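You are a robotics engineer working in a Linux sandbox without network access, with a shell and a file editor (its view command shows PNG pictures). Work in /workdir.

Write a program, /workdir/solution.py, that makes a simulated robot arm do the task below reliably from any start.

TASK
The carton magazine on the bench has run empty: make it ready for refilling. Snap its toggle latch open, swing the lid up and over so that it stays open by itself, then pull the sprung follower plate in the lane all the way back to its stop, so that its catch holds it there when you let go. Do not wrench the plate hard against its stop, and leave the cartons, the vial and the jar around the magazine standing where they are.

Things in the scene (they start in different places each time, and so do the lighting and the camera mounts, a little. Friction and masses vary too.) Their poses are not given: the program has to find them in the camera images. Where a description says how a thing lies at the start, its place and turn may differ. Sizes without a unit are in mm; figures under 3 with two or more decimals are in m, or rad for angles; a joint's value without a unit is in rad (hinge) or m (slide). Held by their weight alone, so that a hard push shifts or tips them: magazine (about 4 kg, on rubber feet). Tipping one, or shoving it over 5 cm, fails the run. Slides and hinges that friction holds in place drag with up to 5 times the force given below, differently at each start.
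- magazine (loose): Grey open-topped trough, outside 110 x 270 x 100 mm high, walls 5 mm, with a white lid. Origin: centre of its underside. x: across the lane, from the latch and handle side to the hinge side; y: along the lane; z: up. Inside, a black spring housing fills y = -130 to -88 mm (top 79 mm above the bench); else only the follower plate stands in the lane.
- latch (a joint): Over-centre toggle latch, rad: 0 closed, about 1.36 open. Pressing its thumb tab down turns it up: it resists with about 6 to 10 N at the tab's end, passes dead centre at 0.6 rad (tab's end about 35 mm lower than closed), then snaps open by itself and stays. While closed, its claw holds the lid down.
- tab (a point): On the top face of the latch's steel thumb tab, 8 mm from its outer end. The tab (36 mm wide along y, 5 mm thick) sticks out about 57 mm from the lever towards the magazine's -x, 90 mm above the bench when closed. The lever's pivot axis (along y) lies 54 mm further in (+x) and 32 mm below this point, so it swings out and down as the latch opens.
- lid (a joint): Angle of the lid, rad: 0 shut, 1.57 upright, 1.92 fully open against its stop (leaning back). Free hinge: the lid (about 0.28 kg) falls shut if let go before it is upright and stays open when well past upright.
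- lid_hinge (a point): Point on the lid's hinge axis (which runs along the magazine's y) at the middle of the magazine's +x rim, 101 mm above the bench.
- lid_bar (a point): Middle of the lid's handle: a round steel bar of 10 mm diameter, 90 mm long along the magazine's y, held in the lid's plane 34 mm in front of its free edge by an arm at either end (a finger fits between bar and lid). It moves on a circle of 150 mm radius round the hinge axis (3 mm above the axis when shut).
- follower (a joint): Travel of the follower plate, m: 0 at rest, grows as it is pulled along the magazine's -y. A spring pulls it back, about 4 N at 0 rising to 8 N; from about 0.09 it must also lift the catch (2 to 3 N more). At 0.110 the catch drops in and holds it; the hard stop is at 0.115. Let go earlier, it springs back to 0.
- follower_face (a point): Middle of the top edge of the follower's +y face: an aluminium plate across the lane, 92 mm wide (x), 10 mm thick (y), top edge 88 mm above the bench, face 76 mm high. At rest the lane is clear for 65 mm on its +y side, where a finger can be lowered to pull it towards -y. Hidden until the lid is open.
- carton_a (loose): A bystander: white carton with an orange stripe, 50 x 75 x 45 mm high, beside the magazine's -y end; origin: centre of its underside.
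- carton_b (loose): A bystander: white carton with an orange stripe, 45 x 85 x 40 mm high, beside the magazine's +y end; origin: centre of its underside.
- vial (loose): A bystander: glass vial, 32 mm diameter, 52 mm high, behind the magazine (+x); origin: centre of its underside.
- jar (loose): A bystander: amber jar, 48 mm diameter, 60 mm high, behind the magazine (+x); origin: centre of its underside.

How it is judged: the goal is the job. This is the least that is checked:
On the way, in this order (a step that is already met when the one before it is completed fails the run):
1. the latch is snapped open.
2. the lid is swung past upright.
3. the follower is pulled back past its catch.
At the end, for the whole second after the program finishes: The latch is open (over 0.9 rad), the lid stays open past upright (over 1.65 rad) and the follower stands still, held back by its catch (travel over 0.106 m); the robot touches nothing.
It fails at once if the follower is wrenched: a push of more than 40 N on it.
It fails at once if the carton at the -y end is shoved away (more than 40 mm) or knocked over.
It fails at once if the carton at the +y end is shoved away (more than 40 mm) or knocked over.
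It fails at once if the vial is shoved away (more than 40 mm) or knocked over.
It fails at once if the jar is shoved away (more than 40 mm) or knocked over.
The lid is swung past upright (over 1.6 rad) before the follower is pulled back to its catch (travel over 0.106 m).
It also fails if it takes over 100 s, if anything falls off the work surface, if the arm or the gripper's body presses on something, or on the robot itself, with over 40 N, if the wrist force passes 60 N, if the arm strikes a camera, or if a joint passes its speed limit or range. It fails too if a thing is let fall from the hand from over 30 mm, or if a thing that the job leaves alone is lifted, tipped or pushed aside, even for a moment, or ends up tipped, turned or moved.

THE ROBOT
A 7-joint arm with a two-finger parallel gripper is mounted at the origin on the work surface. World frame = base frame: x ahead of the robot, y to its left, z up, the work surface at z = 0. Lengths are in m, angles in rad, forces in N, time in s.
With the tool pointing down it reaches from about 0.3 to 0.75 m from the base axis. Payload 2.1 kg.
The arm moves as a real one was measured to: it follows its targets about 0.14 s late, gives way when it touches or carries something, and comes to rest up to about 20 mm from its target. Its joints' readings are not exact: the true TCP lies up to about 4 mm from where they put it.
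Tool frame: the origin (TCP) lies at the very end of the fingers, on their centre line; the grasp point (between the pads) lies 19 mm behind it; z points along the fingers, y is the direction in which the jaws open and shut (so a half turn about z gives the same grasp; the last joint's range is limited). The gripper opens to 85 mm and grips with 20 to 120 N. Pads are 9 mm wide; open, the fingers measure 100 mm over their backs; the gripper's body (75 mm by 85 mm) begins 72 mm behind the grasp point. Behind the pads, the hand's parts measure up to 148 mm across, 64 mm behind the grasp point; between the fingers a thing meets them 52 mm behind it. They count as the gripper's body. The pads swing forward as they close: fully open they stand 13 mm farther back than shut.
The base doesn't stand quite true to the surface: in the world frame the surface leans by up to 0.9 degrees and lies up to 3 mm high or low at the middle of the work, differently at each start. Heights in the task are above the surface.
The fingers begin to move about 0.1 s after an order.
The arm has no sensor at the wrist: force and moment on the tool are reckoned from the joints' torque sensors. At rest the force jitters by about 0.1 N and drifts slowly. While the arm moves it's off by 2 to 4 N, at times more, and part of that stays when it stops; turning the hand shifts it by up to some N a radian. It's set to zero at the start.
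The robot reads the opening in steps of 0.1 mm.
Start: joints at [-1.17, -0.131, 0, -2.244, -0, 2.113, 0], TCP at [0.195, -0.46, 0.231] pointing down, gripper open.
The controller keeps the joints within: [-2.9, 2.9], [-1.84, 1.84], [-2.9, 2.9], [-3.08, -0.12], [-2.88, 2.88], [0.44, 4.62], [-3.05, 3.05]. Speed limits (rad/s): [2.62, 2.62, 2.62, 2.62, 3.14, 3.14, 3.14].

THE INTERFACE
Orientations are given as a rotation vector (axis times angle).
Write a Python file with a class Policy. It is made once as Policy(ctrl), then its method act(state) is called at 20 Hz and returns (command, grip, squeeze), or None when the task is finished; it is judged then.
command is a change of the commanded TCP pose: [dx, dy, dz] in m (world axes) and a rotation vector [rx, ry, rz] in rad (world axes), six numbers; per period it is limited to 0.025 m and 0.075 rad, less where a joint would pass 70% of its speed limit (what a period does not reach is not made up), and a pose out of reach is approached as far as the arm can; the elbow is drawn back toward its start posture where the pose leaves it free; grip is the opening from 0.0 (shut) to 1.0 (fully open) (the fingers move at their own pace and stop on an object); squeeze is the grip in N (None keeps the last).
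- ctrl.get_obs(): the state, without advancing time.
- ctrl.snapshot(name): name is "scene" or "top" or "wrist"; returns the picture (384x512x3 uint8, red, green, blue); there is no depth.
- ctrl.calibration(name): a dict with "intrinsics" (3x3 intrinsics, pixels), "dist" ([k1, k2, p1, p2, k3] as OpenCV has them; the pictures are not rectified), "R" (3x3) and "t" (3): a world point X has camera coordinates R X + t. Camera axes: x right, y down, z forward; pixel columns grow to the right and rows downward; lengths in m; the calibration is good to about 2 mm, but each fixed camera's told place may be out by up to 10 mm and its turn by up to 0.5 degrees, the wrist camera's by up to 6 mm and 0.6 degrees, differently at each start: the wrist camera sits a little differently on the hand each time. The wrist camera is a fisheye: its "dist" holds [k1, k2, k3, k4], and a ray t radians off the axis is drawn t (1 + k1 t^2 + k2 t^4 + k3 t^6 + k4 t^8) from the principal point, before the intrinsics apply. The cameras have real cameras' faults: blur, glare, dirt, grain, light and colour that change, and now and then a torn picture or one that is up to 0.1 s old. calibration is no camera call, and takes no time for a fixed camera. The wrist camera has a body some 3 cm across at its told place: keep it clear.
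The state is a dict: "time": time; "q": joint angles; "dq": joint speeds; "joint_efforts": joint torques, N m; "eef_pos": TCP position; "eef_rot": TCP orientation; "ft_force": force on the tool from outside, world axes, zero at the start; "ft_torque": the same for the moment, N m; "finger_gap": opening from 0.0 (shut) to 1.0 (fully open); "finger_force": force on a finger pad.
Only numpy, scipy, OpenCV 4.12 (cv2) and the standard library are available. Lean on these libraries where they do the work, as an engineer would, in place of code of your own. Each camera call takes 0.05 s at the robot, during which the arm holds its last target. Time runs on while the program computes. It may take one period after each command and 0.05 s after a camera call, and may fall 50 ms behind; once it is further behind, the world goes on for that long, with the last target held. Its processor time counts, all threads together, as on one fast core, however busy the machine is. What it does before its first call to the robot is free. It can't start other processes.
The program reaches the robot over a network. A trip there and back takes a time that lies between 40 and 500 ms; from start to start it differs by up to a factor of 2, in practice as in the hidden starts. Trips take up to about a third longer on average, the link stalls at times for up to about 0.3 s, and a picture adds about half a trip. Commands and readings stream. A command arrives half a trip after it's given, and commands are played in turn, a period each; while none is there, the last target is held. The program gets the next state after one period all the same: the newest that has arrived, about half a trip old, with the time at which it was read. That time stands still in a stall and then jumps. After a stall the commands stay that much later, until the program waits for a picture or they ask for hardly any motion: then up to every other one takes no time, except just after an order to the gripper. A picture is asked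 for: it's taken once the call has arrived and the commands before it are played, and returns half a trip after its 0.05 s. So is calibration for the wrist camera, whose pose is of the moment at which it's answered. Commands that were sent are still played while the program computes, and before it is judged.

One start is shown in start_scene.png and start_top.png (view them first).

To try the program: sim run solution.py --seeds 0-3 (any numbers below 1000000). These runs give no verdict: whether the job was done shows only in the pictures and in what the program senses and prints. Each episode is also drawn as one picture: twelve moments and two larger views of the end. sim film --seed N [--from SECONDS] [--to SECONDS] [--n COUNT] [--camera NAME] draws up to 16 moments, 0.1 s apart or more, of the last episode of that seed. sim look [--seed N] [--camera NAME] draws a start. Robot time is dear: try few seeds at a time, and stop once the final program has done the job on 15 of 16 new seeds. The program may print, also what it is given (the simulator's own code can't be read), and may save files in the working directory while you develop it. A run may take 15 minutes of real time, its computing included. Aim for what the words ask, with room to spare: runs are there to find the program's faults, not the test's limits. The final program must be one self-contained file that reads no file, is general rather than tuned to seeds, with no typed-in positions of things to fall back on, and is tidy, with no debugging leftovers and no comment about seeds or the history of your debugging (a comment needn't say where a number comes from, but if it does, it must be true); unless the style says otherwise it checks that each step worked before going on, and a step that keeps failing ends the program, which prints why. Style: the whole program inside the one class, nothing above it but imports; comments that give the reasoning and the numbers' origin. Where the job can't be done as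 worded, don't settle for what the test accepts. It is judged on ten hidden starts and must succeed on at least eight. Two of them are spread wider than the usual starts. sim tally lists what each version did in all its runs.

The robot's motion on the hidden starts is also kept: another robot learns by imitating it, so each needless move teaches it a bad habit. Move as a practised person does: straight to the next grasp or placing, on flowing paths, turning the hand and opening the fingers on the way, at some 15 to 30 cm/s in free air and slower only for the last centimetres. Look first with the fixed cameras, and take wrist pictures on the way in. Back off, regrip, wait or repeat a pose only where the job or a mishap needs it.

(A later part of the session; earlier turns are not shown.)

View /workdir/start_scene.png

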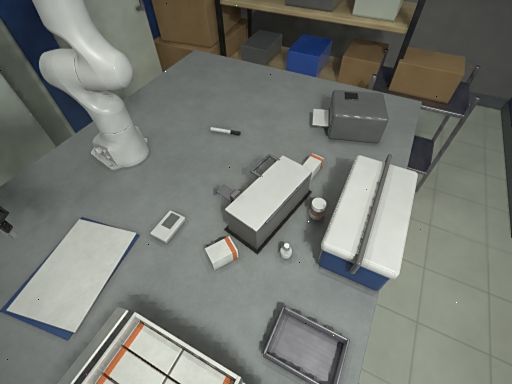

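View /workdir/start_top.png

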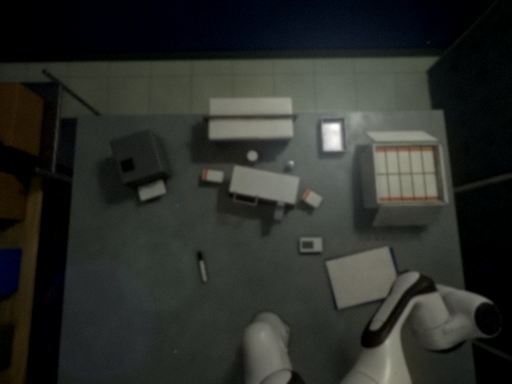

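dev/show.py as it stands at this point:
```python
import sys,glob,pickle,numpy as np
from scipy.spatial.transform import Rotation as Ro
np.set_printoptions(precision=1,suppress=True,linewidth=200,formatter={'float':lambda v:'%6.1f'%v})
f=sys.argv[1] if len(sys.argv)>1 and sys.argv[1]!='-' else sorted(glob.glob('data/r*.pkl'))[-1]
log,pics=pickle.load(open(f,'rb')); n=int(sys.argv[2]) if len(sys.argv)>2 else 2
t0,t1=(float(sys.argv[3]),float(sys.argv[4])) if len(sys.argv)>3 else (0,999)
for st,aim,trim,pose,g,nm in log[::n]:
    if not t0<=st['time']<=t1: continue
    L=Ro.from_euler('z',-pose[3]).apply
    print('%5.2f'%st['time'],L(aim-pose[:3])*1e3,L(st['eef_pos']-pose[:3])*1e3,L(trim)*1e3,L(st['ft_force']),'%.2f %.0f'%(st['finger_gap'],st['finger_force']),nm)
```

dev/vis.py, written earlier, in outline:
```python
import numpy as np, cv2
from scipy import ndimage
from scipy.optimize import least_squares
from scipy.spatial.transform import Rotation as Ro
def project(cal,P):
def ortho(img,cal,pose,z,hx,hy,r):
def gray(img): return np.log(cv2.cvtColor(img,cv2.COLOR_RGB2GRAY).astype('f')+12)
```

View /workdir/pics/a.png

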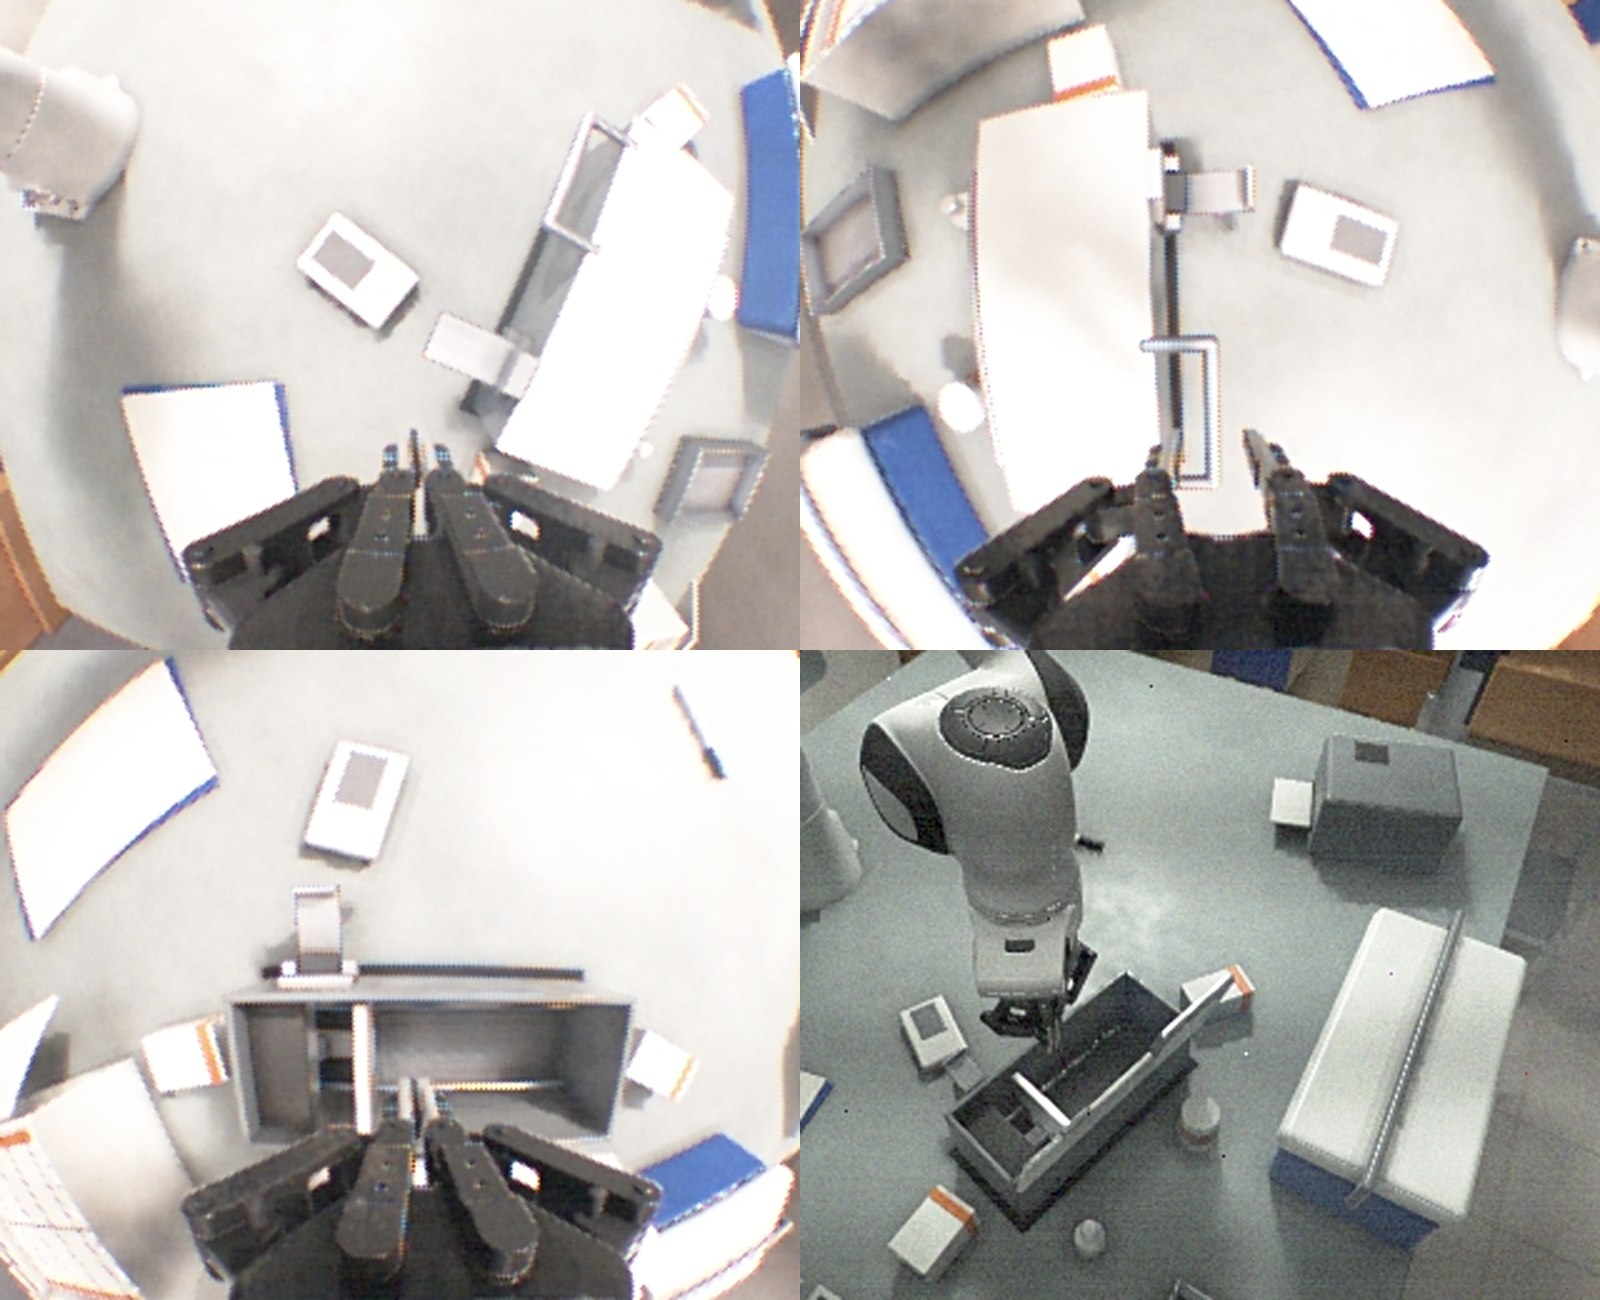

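```bash
cd /workdir; python dev/show.py - 1 3.3 14.5 | cut -c1-150 | awk 'NR<95 || NR%2'; cat > dev/v4.py <<'E'
import sys,glob,pickle; sys.path.insert(0,'dev')
from vis import *
t=[]
for f in sorted(glob.glob('data/r*.pkl'))[-2:]:
    log,pics=pickle.load(open(f,'rb')); m=log[-1][3][[0,1,3]]
    row=[]
    for p,z in((pics[2],.09),(pics[3],.09),(pics[4],.088)):
        im=ortho(p[1],p[2],m,z,.15,.15,.0005).copy()
        for i in range(0,601,100):
            cv2.line(im,(i,0),(i,600),(0,160,0),1);cv2.line(im,(0,i),(600,i),(0,160,0),1)
        row.append(im)
    t.append(np.hstack(row))
cv2.imwrite('pics/a.png',np.vstack(t)[...,::-1])
E
python dev/v4.py
```

View /workdir/pics/a.png

```text
 3.30 [-122.0 -118.0  161.6] [-127.2 -124.3  165.8] [   1.0   -0.5    0.0] [   1.4    0.2   -0.6] 0.00 0 open_latch/follow
 3.34 [-121.9 -116.1  160.0] [-127.1 -124.1  165.8] [   1.3   -0.4    0.0] [   1.1   -0.0   -0.5] 0.00 0 open_latch/follow
 3.39 [-121.7 -114.0  158.3] [-126.8 -123.5  165.8] [   1.5   -0.3    0.0] [   0.6   -0.6   -0.2] 0.00 0 open_latch/follow
 3.45 [-121.6 -111.8  156.5] [-126.3 -122.4  165.6] [   1.7   -0.3    0.0] [  -0.4   -0.7    0.4] 0.00 0 open_latch/follow
 3.50 [-121.5 -109.7  154.7] [-125.8 -121.0  165.3] [   1.9   -0.4    0.0] [  -0.7   -0.1    0.1] 0.00 0 open_latch/follow
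 3.54 [-121.4 -107.5  152.9] [-125.2 -119.6  164.9] [   2.0   -0.5    0.0] [  -0.5   -0.5   -0.5] 0.00 0 open_latch/follow
 3.60 [-121.3 -105.4  151.1] [-124.2 -117.4  163.9] [   2.1   -0.6    0.0] [  -0.3   -1.9   -0.9] 0.00 0 open_latch/follow
 3.64 [-121.2 -103.3  149.4] [-123.5 -115.6  163.0] [   2.2   -0.8    0.0] [  -0.1   -1.1   -0.7] 0.00 0 open_latch/follow
 3.70 [-121.1 -101.1  147.6] [-122.6 -113.0  161.3] [   2.3   -1.0    0.0] [  -0.4   -0.7   -0.1] 0.00 0 open_latch/follow
 3.74 [-121.0  -99.0  145.8] [-122.1 -111.0  159.9] [   2.3   -1.2    0.0] [  -1.7   -0.4   -0.0] 0.00 0 open_latch/follow
 3.80 [-120.9  -96.9  144.0] [-121.5 -108.2  157.7] [   2.3   -1.4    0.0] [  -1.0   -1.3    0.6] 0.00 0 open_latch/follow
 3.85 [-120.8  -94.7  142.3] [-121.0 -105.9  155.7] [   2.3   -1.6    0.0] [  -1.6   -1.6    1.0] 0.00 0 open_latch/follow
 3.89 [-120.6  -92.6  140.5] [-120.7 -104.0  153.9] [   2.2   -1.8    0.0] [  -1.0   -0.6    0.5] 0.00 0 open_latch/follow
 3.95 [-120.5  -90.4  138.7] [-120.4 -101.4  151.6] [   2.2   -2.0    0.0] [  -2.0   -1.3    0.4] 0.00 0 open_latch/follow
 4.00 [-120.4  -88.3  136.9] [-120.2  -99.2  149.6] [   2.1   -2.2    0.0] [  -2.4   -0.2    0.5] 0.00 0 open_latch/follow
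 4.04 [-120.3  -86.2  135.0] [-120.0  -97.5  148.1] [   2.1   -2.3    0.0] [  -2.3   -1.0    0.1] 0.00 0 open_latch/follow
 4.10 [-120.2  -84.3  132.9] [-119.8  -95.0  145.9] [   2.0   -2.5    0.0] [  -2.1   -1.7    0.1] 0.00 0 open_latch/follow
 4.15 [-120.1  -82.7  130.4] [-119.7  -92.9  144.1] [   2.0   -2.7    0.0] [  -2.9   -0.1    0.5] 0.00 0 open_latch/follow
 4.20 [-120.1  -81.5  127.3] [-119.5  -90.9  142.4] [   1.9   -2.8    0.0] [  -2.8   -1.2    0.7] 0.00 0 open_latch/follow
 4.25 [-120.0  -80.6  123.5] [-119.4  -88.9  140.7] [   1.9   -3.0    0.0] [  -1.7   -1.5    0.7] 0.00 0 open_latch/follow
 4.30 [-120.0  -80.2  119.2] [-119.3  -86.9  138.9] [   1.8   -3.1    0.0] [  -2.4   -1.6   -1.1] 0.00 0 open_latch/follow
 4.35 [-120.0  -80.0  114.5] [-119.2  -85.0  137.1] [   1.8   -3.3    0.0] [  -3.3   -2.9   -1.0] 0.00 0 open_latch/follow
 4.40 [-120.1  -80.0  109.9] [-119.1  -83.3  135.1] [   1.7   -3.5    0.0] [  -3.5   -2.2   -0.1] 0.00 0 open_latch/follow
 4.44 [-120.2  -80.0  105.5] [-119.1  -82.1  133.2] [   1.7   -3.6    0.0] [  -2.7   -2.5    0.7] 0.00 0 open_latch/follow
 4.50 [-120.5  -80.0  101.6] [-119.0  -80.8  130.1] [   1.6   -3.8    0.0] [  -3.3   -2.5    1.2] 0.00 0 open_latch/follow
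 4.55 [-120.8  -80.0   98.0] [-119.0  -80.1  126.9] [   1.5   -3.9    0.0] [  -3.7   -1.5    0.8] 0.00 0 open_latch/follow
 4.60 [-121.2  -80.0   94.7] [-119.1  -79.7  123.1] [   1.5   -4.0    0.0] [  -3.8   -1.7    1.2] 0.00 0 open_latch/follow
 4.65 [-121.6  -80.0   91.6] [-119.3  -79.6  118.9] [   1.5   -4.1    0.0] [  -3.8   -2.1    0.4] 0.00 0 open_latch/follow
 4.69 [-122.1  -80.0   88.6] [-119.5  -79.6  115.2] [   1.4   -4.1    0.0] [  -3.5   -1.2    1.2] 0.00 0 open_latch/follow
 4.75 [-122.6  -80.0   85.7] [-119.9  -79.9  109.8] [   1.4   -4.1    0.0] [  -3.3   -2.1   -0.0] 0.00 0 open_latch/follow
 4.80 [-123.0  -80.0   82.7] [-120.3  -80.1  105.3] [   1.4   -4.1    0.0] [  -4.3   -1.5    0.2] 0.00 0 open_latch/follow
 4.85 [-123.5  -80.0   79.7] [-120.7  -80.4  101.0] [   1.4   -4.1    0.0] [  -3.4   -2.1    0.2] 0.00 0 open_latch/follow
 4.90 [-123.9  -80.0   76.8] [-121.1  -80.6   97.0] [   1.5   -4.0    0.0] [  -3.9   -1.5    0.1] 0.00 0 open_latch/follow
 4.94 [-124.4  -80.0   73.8] [-121.3  -80.8   93.9] [   1.5   -3.9    0.0] [  -4.5   -1.2   -0.3] 0.00 0 open_latch/follow
 5.00 [-124.9  -80.0   70.8] [-121.7  -81.0   90.0] [   1.4   -3.8    0.0] [  -4.2   -2.1   -0.1] 0.00 0 open_latch/follow
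 5.05 [-125.3  -80.0   67.9] [-122.8  -81.1   87.2] [   1.5   -3.7    0.0] [  -5.8   -1.1    7.0] -0.00 4 open_latch/follow
 5.10 [-125.8  -80.0   64.9] [-123.6  -81.1   85.8] [   1.5   -3.6    0.0] [  -6.7   -1.3    7.8] -0.00 4 open_latch/follow
 5.15 [-126.3  -80.0   62.0] [-124.0  -81.1   85.0] [   1.6   -3.5    0.0] [  -7.0   -1.9    8.2] -0.00 4 open_latch/follow
 5.20 [-126.7  -80.0   59.0] [-124.4  -81.1   84.3] [   1.7   -3.4    0.0] [  -7.0   -2.2    8.3] -0.00 4 open_latch/follow
 5.24 [-127.2  -80.0   56.0] [-124.8  -81.1   83.5] [   1.8   -3.3    0.0] [  -6.6   -1.5    8.2] -0.00 4 open_latch/follow
 5.30 [-127.6  -80.0   53.1] [-125.6  -81.1   81.9] [   1.9   -3.2    0.0] [  -6.3   -0.9    7.3] -0.00 4 open_latch/follow
 5.35 [-128.1  -80.0   50.1] [-126.6  -81.1   79.9] [   2.0   -3.1    0.0] [  -7.2   -1.2    7.6] -0.00 3 open_latch/follow
 5.40 [-128.6  -80.0   47.2] [-127.6  -81.1   77.3] [   2.2   -2.9    0.0] [  -6.6   -1.6    6.5] -0.00 3 open_latch/follow
 5.44 [-129.0  -80.0   44.5] [-128.6  -81.1   74.7] [   2.4   -2.8    0.0] [  -6.3   -2.9    6.5] -0.00 3 open_latch/follow
 5.49 [-129.4  -80.0   42.1] [-129.6  -81.1   71.2] [   2.7   -2.7    0.0] [  -6.1   -2.1    5.0] -0.00 3 open_latch/follow
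 5.54 [-129.6  -80.0   40.3] [-130.5  -81.1   67.3] [   2.9   -2.6    0.0] [  -6.1   -2.0    3.7] -0.00 2 open_latch/follow
 5.59 [-129.8  -80.0   39.1] [-131.2  -81.0   63.2] [   3.2   -2.5    0.0] [  -6.8   -2.3    3.4] -0.00 2 open_latch/follow
 5.65 [-129.9  -80.0   38.4] [-131.6  -81.0   58.3] [   3.4   -2.4    0.0] [  -5.8   -2.4    2.3] -0.00 1 open_latch/follow
 5.69 [-130.0  -80.0   38.1] [-131.6  -81.0   54.7] [   3.6   -2.3    0.0] [  -5.1   -3.1    1.1] -0.00 1 open_latch/follow
 5.74 [-130.0  -80.0   38.0] [-131.4  -80.9   50.7] [   3.8   -2.2    0.0] [  -4.3   -1.9    1.5] 0.00 0 open_latch/follow
 5.80 [-130.0  -80.0   38.0] [-131.0  -80.8   46.3] [   3.9   -2.2    0.0] [  -4.5   -1.5   -0.1] 0.00 0 open_latch/follow
 5.85 [-130.1  -80.0   38.0] [-130.6  -80.4   43.1] [   4.0   -2.1   -0.0] [  -3.6   -1.1   -0.1] 0.00 0 open_latch/follow
 5.90 [-130.8  -80.0   38.2] [-131.5  -79.9   40.1] [   4.2   -2.1   -0.0] [  -5.6   -3.1   -1.3] 0.00 1 open_latch/follow
 5.94 [-132.4  -80.0   38.7] [-132.3  -79.6   37.9] [   4.4   -2.2   -0.0] [  -3.1   -2.6   -0.7] 0.00 0 open_latch/follow
 6.00 [-135.2  -80.0   39.5] [-132.1  -79.4   36.4] [   4.6   -2.2    0.1] [  -5.0   -1.7    1.6] -0.00 1 open_latch/follow
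 6.05 [-139.6  -80.0   40.7] [-132.1  -79.4   36.0] [   4.8   -2.3    0.3] [  -5.2   -1.6    1.2] -0.00 1 open_latch/follow
 6.10 [-145.2  -80.0   42.3] [-132.1  -79.4   36.0] [   4.8   -2.4    0.6] [  -5.3   -1.3    0.8] -0.00 1 open_latch/follow
 6.15 [-151.6  -79.9   44.4] [-132.1  -79.4   36.0] [   4.9   -2.4    0.8] [  -5.0   -1.1    1.1] -0.00 1 open_latch/follow
 6.20 [-157.9  -79.6   47.4] [-132.2  -79.4   36.0] [   4.9   -2.4    1.0] [  -4.8   -1.0    1.2] -0.00 1 open_latch/follow
 6.25 [-163.3  -78.8   52.0] [-132.2  -79.5   36.0] [   5.0   -2.5    1.1] [  -4.5   -0.9    1.1] -0.00 1 open_latch/follow
 6.30 [-167.2  -77.3   58.8] [-132.6  -79.5   35.8] [   5.0   -2.5    1.3] [  -3.2   -0.8    0.1] 0.00 0 open_latch/follow
 6.35 [-169.5  -75.1   67.8] [-133.9  -79.8   35.5] [   5.0   -2.5    1.3] [  -2.2   -0.8    0.1] 0.00 0 open_latch/follow
 6.39 [-170.3  -72.2   78.7] [-135.8  -80.0   35.4] [   5.0   -2.5    1.3] [  -1.6   -1.9   -0.3] 0.00 0 open_latch/follow
 6.45 [-170.0  -68.8   90.6] [-139.6  -80.4   35.9] [   5.0   -2.5    1.3] [  -2.5   -1.4   -0.9] 0.00 0 open_latch/follow
 6.50 [-168.8  -65.0  101.9] [-143.1  -80.7   37.5] [   5.0   -2.5    1.3] [  -3.1   -2.6   -1.5] 0.00 0 open_latch/follow
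 6.55 [-167.2  -60.8  111.5] [-146.5  -80.8   40.7] [   5.0   -2.5    1.3] [  -3.8   -2.2   -2.4] 0.00 0 open_latch/follow
 6.59 [-165.1  -56.3  118.7] [-149.3  -80.4   44.8] [   5.0   -2.5    1.3] [  -3.6   -2.5   -2.3] 0.00 0 open_latch/follow
 6.65 [-162.5  -51.4  123.5] [-152.5  -79.0   53.3] [   5.0   -2.5    1.3] [  -3.6   -2.5   -3.2] 0.00 0 open_latch/follow
 6.70 [-159.6  -46.1  126.3] [-154.0  -77.0   63.0] [   5.0   -2.5    1.3] [  -3.9   -2.0   -3.1] 0.00 0 open_latch/follow
 6.75 [-156.4  -40.7  127.8] [-154.5  -74.4   74.4] [   5.0   -2.5    1.3] [  -4.4   -2.8   -1.8] 0.00 0 open_latch/follow
 6.80 [-153.1  -35.2  128.7] [-154.6  -71.0   86.3] [   5.0   -2.5    1.3] [  -5.1   -2.7   -2.2] 0.00 0 open_latch/follow
 6.84 [-149.7  -29.7  129.6] [-154.3  -67.6   96.0] [   5.0   -2.5    1.3] [  -4.7   -3.1   -1.8] 0.00 0 open_latch/follow
 6.89 [-146.4  -24.2  130.4] [-153.6  -63.0  106.8] [   5.0   -2.5    1.3] [  -5.0   -3.5    0.6] 0.00 0 open_latch/follow
 6.95 [-143.1  -18.7  131.2] [-152.2  -57.0  117.0] [   5.0   -2.5    1.3] [  -5.3   -4.5    0.2] 0.00 0 open_latch/follow
 6.99 [-139.8  -13.2  132.1] [-150.9  -52.4  122.5] [   5.0   -2.5    1.3] [  -4.8   -4.0   -1.0] 0.03 0 open_latch/follow
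 7.04 [-136.4   -7.7  132.9] [-149.2  -46.6  127.0] [   5.0   -2.5    1.3] [  -5.4   -4.4    0.9] 0.11 0 open_latch/follow
 7.10 [-133.1   -2.1  133.7] [-146.8  -39.8  129.8] [   5.0   -2.5    1.3] [  -4.9   -4.1   -0.4] 0.22 0 open_latch/follow
 7.15 [-129.8    3.4  134.6] [-145.0  -34.1  131.1] [   4.9   -2.4    1.3] [  -4.8   -6.0    0.0] 0.30 0 open_latch/follow
 7.20 [-126.4    8.9  135.4] [-143.1  -28.6  132.2] [   4.6   -2.2    1.1] [  -4.9   -3.8   -0.9] 0.35 0 open_latch/follow
 7.25 [-123.1   14.4  136.2] [-141.0  -23.1  133.2] [   4.3   -2.0    0.9] [  -4.8   -6.5   -1.9] 0.35 0 open_latch/follow
 7.29 [-119.8   19.9  137.1] [-139.0  -18.6  133.9] [   4.1   -1.8    0.7] [  -5.6   -7.1   -1.2] 0.35 0 open_latch/follow
 7.35 [-116.5   25.4  137.9] [-135.9  -12.3  134.9] [   3.9   -1.7    0.5] [  -4.8   -6.1   -0.6] 0.35 0 open_latch/follow
 7.40 [-113.1   31.0  138.7] [-133.0   -6.9  135.7] [   3.7   -1.5    0.3] [  -4.7   -6.8   -0.6] 0.35 0 open_latch/follow
 7.45 [-109.8   36.5  139.5] [-129.9   -1.4  136.4] [   3.5   -1.4    0.1] [  -4.1   -7.1   -1.7] 0.35 0 open_latch/follow
 7.50 [-106.5   42.0  140.4] [-126.8    4.1  137.0] [   3.4   -1.3   -0.1] [  -4.5   -5.7    0.1] 0.35 0 open_latch/follow
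 7.54 [-103.2   47.4  141.2] [-124.1    8.7  137.5] [   3.2   -1.2   -0.3] [  -5.2   -6.6   -1.4] 0.35 0 open_latch/follow
 7.59 [-100.1   52.6  142.0] [-120.9   14.3  138.1] [   3.1   -1.1   -0.4] [  -4.6   -6.6   -1.1] 0.35 0 open_latch/follow
 7.65 [ -97.3   57.2  142.7] [-117.2   20.8  138.6] [   3.0   -1.0   -0.5] [  -3.9   -7.7   -0.4] 0.35 0 open_latch/follow
 7.70 [ -95.1   60.8  143.2] [-114.0   26.4  139.1] [   2.8   -0.9   -0.6] [  -4.1   -7.2   -1.3] 0.35 0 open_latch/follow
 7.75 [ -93.6   63.4  143.6] [-110.8   32.0  139.7] [   2.7   -0.8   -0.7] [  -3.5   -8.0   -0.6] 0.35 0 open_latch/follow
 7.80 [ -92.6   65.0  143.8] [-107.6   37.5  140.2] [   2.6   -0.8   -0.7] [  -4.1   -8.5   -0.6] 0.35 0 open_latch/follow
 7.85 [ -92.2   65.7  144.0] [-104.5   42.8  140.7] [   2.5   -0.7   -0.7] [  -2.9   -7.8   -0.3] 0.35 0 open_latch/follow
 7.89 [ -92.0   66.0  144.0] [-102.0   47.1  141.1] [   2.5   -0.7   -0.7] [  -3.4   -7.9   -1.0] 0.35 0 open_latch/follow
 7.95 [ -92.0   66.0  144.0] [ -98.9   52.5  141.6] [   2.4   -0.6   -0.7] [  -4.4   -8.3    0.1] 0.35 0 open_latch/follow
 7.99 [ -92.0   66.0  144.0] [ -96.9   55.9  141.8] [   2.3   -0.6   -0.6] [  -3.2   -8.3   -0.5] 0.35 0 hold/follow
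 8.09 [ -92.0   66.0  144.0] [ -93.4   61.5  141.8] [   2.1   -0.5   -0.4] [  -3.0   -7.3   -0.2] 0.35 0 hold/follow
 8.43 [ -91.2   63.6  143.9] [ -90.6   61.9  141.6] [   1.9   -0.4    0.1] [  -3.8   -9.4    0.6] 0.35 0 open_lid/follow
 8.52 [ -91.4   64.0  140.2] [ -90.7   61.9  141.6] [   1.6   -0.3    0.7] [  -3.6   -9.3    0.6] 0.35 0 open_lid/follow
 8.62 [ -91.6   64.7  132.1] [ -90.7   61.9  141.6] [   1.5    0.0    1.0] [  -3.6   -9.4    0.5] 0.35 0 open_lid/follow
 8.72 [ -91.8   65.5  121.9] [ -90.8   62.1  141.5] [   1.4    0.4    1.0] [  -3.4   -9.3    0.7] 0.35 0 open_lid/follow
 8.82 [ -92.0   65.9  112.5] [ -91.4   62.8  140.1] [   1.3    0.7    1.1] [  -3.0   -8.3    0.5] 0.35 0 open_lid/follow
 8.93 [ -92.0   66.0  104.1] [ -92.7   63.9  135.6] [   1.5    0.8    1.1] [  -2.3   -8.2    1.5] 0.35 0 open_lid/follow
 9.03 [ -92.0   66.0   96.2] [ -92.6   65.5  127.9] [   1.7    0.7    1.1] [  -3.3   -9.1    0.4] 0.35 0 open_lid/follow
 9.12 [ -92.0   66.0   89.0] [ -92.5   66.8  117.9] [   1.9    0.6    1.1] [  -2.7   -7.5    1.1] 0.35 0 open_lid/follow
 9.22 [ -92.0   66.0   84.2] [ -92.4   67.4  107.7] [   2.0    0.3    1.1] [  -3.5   -8.3    1.3] 0.35 0 open_lid/follow
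 9.32 [ -92.0   66.0   82.3] [ -92.1   67.5   98.7] [   2.0   -0.0    1.1] [  -2.4   -7.2    0.5] 0.35 0 open_lid/follow
 9.43 [ -92.0   66.0   82.0] [ -91.8   67.4   91.3] [   2.0   -0.3    1.1] [  -3.5   -8.7   -0.1] 0.35 0 open_lid/follow
 9.52 [ -92.0   66.0   82.0] [ -91.6   67.3   86.3] [   1.9   -0.6    1.1] [  -2.1   -8.1   -0.4] 0.35 0 open_lid/hold/follow
 9.62 [ -92.0   66.0   82.0] [ -91.5   67.1   83.3] [   1.8   -0.8    1.1] [  -2.6   -8.3    0.4] 0.35 0 open_lid/hold/follow
 9.72 [ -92.0   66.0   82.0] [ -91.4   66.9   82.6] [   1.7   -1.0    1.1] [  -2.8   -9.0    0.6] 0.35 0 open_lid/hold/follow
 9.82 [ -92.0   66.0   82.0] [ -91.3   66.7   82.6] [   1.6   -1.1    1.1] [  -2.4   -8.9    0.9] 0.35 0 open_lid/hold/follow
 9.92 [ -92.0   66.0   82.0] [ -91.2   66.6   82.7] [   1.4   -1.3    1.0] [  -2.4   -8.9    1.5] 0.31 0 open_lid/hold/follow
10.03 [ -92.0   66.0   82.0] [ -91.2   66.4   82.7] [   1.3   -1.3    0.9] [  -2.9   -9.1    1.0] 0.12 0 open_lid/hold/follow
10.11 [ -92.0   66.0   82.3] [ -91.2   66.4   82.6] [   1.1   -1.4    0.9] [  -3.6   -8.7    3.1] 0.10 22 open_lid
10.22 [ -91.9   66.0   84.4] [ -91.2   66.4   82.6] [   1.0   -1.5    0.9] [  -3.5   -8.6    3.1] 0.10 22 open_lid
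10.32 [ -91.7   66.0   88.6] [ -91.2   66.4   82.6] [   0.8   -1.5    0.9] [  -3.4   -8.6    3.3] 0.10 22 open_lid
10.43 [ -91.2   66.0   94.7] [ -91.2   66.4   82.6] [   0.7   -1.5    0.9] [  -3.4   -8.5    3.4] 0.10 22 open_lid
10.53 [ -90.1   66.0  102.8] [ -91.2   66.3   82.6] [   0.5   -1.5    0.9] [  -3.5   -8.5    3.4] 0.10 22 open_lid
10.62 [ -88.2   66.0  112.5] [ -91.1   66.4   82.8] [   0.4   -1.5    0.9] [  -3.0   -8.3    0.5] 0.10 22 open_lid
10.72 [ -85.2   66.0  123.7] [ -91.0   66.4   83.1] [   0.3   -1.5    0.9] [  -3.7   -8.3   -0.5] 0.10 22 open_lid
10.82 [ -80.8   66.0  136.0] [ -90.9   66.3   85.2] [   0.2   -1.5    0.9] [  -3.7   -7.9   -2.3] 0.10 22 open_lid
10.91 [ -74.7   66.0  148.9] [ -90.7   66.3   90.4] [  -0.0   -1.3    0.9] [  -3.7   -6.9   -5.0] 0.10 22 open_lid
11.02 [ -66.8   66.0  162.1] [ -89.8   66.3  100.4] [  -0.1   -1.1    0.9] [  -4.4   -7.6   -5.3] 0.10 22 open_lid
11.12 [ -57.2   66.0  175.1] [ -87.6   66.2  113.2] [  -0.4   -1.0    1.0] [  -5.6   -7.5   -4.4] 0.10 22 open_lid
11.22 [ -45.7   66.0  187.4] [ -84.0   66.2  126.8] [  -0.7   -0.9    1.1] [  -6.1   -7.6   -4.1] 0.10 21 open_lid
11.31 [ -32.7   66.0  198.5] [ -79.7   66.2  138.8] [  -1.0   -0.8    1.2] [  -6.2   -7.1   -3.9] 0.10 21 open_lid
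11.43 [ -18.5   66.0  208.0] [ -71.5   66.3  155.9] [  -1.2   -0.7    1.3] [  -6.6   -7.8   -3.6] 0.10 21 open_lid
11.53 [  -3.4   66.0  215.9] [ -62.2   66.3  171.1] [  -1.1   -0.5    1.3] [  -4.7   -6.5   -4.2] 0.10 21 open_lid
11.62 [  12.0   66.0  221.8] [ -49.7   66.4  186.5] [  -0.7   -0.3    0.9] [  -3.3   -7.2   -5.4] 0.10 20 open_lid
11.72 [  27.3   66.0  225.8] [ -36.7   66.6  199.1] [  -0.3   -0.1    0.4] [  -3.4   -7.1   -4.9] 0.10 20 open_lid
11.82 [  42.0   66.0  228.1] [ -24.4   66.8  208.6] [  -0.2    0.1    0.2] [  -5.8   -7.5   -2.7] 0.10 20 open_lid
11.92 [  55.6   66.0  229.0] [ -12.6   67.0  216.2] [  -0.2    0.3    0.3] [  -6.3   -6.7    0.3] 0.10 20 open_lid
12.02 [  68.0   66.0  228.7] [   1.7   67.2  223.5] [  -0.3    0.2    0.5] [  -7.1   -9.7    0.3] 0.10 20 open_lid
12.12 [  78.7   66.0  227.6] [  16.7   67.4  229.4] [  -0.5    0.3    1.0] [  -6.7   -7.8    3.0] 0.10 20 open_lid
12.22 [  87.6   66.0  226.1] [  33.1   67.7  233.8] [  -0.5    0.4    1.5] [  -6.6   -7.7    4.3] 0.10 20 open_lid
12.31 [  94.6   66.0  224.5] [  45.2   67.9  235.2] [  -0.6    0.5    2.1] [  -6.3   -7.3    5.6] 0.10 20 open_lid
12.43 [  99.6   66.0  223.1] [  61.0   68.2  235.4] [  -0.6    0.6    2.7] [  -4.4   -8.3    3.3] 0.10 20 open_lid
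12.52 [ 102.6   66.0  222.2] [  72.0   68.3  234.6] [  -0.6    0.6    3.3] [  -4.5   -8.0    4.9] 0.10 21 open_lid
12.62 [ 103.6   66.0  221.9] [  82.0   68.5  233.2] [  -0.5    0.6    3.9] [  -4.6   -8.7    3.7] 0.10 20 open_lid
12.72 [ 103.6   66.0  221.9] [  90.4   68.7  231.5] [  -0.5    0.6    3.9] [  -3.8   -8.3    4.1] 0.10 21 open_lid/hold/follow
12.82 [ 103.6   66.0  221.9] [  95.9   68.8  230.1] [  -0.5    0.6    3.9] [  -2.8   -8.4    4.1] 0.10 21 open_lid/hold/follow
12.93 [ 103.6   66.0  221.9] [  99.1   68.8  229.2] [  -0.5    0.6    3.9] [  -3.3   -9.2    3.8] 0.10 21 open_lid/hold/follow
13.03 [ 103.6   66.0  221.9] [ 100.5   68.9  228.7] [  -0.5    0.6    3.9] [  -3.2   -9.3    3.6] 0.10 21 open_lid/hold/follow
13.12 [ 103.6   66.0  221.9] [ 100.8   68.8  228.3] [  -0.5    0.6    3.9] [  -3.3   -8.2    0.8] 0.15 0 open_lid/hold/follow
13.22 [ 103.6   66.0  222.1] [ 100.4   68.8  226.1] [  -0.2    0.3    3.4] [  -2.5   -8.2    0.4] 0.33 0 open_lid/follow
13.32 [ 103.7   66.0  225.1] [ 100.1   68.8  223.8] [   0.5   -0.2    3.0] [  -3.4   -8.8    0.6] 0.40 0 open_lid/follow
13.43 [ 104.0   66.0  235.1] [  99.9   68.7  222.3] [   1.3   -0.8    2.9] [  -4.0   -7.9    0.5] 0.40 0 open_lid/follow
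13.51 [ 104.4   66.0  251.3] [  99.9   68.8  222.2] [   1.6   -1.1    2.9] [  -4.3   -7.8    0.5] 0.40 0 open_lid/follow
13.62 [ 104.8   66.0  265.9] [ 100.9   68.9  224.8] [   1.9   -1.3    2.9] [  -2.3   -8.9   -2.1] 0.40 0 open_lid/follow
13.72 [ 105.0   66.0  273.2] [ 101.7   69.0  232.4] [   2.1   -1.5    2.9] [  -1.9   -6.9   -3.3] 0.40 0 open_lid/follow
13.82 [ 105.0   66.0  274.9] [ 103.2   69.0  245.6] [   2.2   -1.7    2.9] [  -3.1   -7.6   -2.7] 0.40 0 open_lid/follow
13.93 [ 104.9   66.0  275.0] [ 105.0   69.0  260.1] [   2.2   -2.0    2.9] [  -3.1   -8.7   -1.4] 0.40 0 pull_follower/follow
14.03 [ 103.1   66.5  274.7] [ 106.6   68.9  270.7] [   2.1   -2.2    2.9] [  -2.6   -7.4   -1.5] 0.40 0 pull_follower/follow
14.12 [  97.2   68.2  273.6] [ 107.3   68.7  275.1] [   1.9   -2.4    2.9] [  -2.9   -7.7   -0.8] 0.40 0 pull_follower/follow
14.22 [  87.3   71.0  271.9] [ 107.2   68.5  275.6] [   1.4   -2.9    2.7] [  -3.1   -7.5   -1.6] 0.29 0 pull_follower/follow
14.32 [  75.7   74.3  269.8] [ 107.1   67.8  275.4] [   1.0   -3.3    2.7] [  -3.0   -7.6   -0.7] 0.11 0 pull_follower/follow
14.42 [  64.0   77.6  267.8] [ 105.4   67.5  273.3] [   0.8   -3.6    2.8] [  -1.6   -7.8    0.2] 0.00 0 pull_follower/follow
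```

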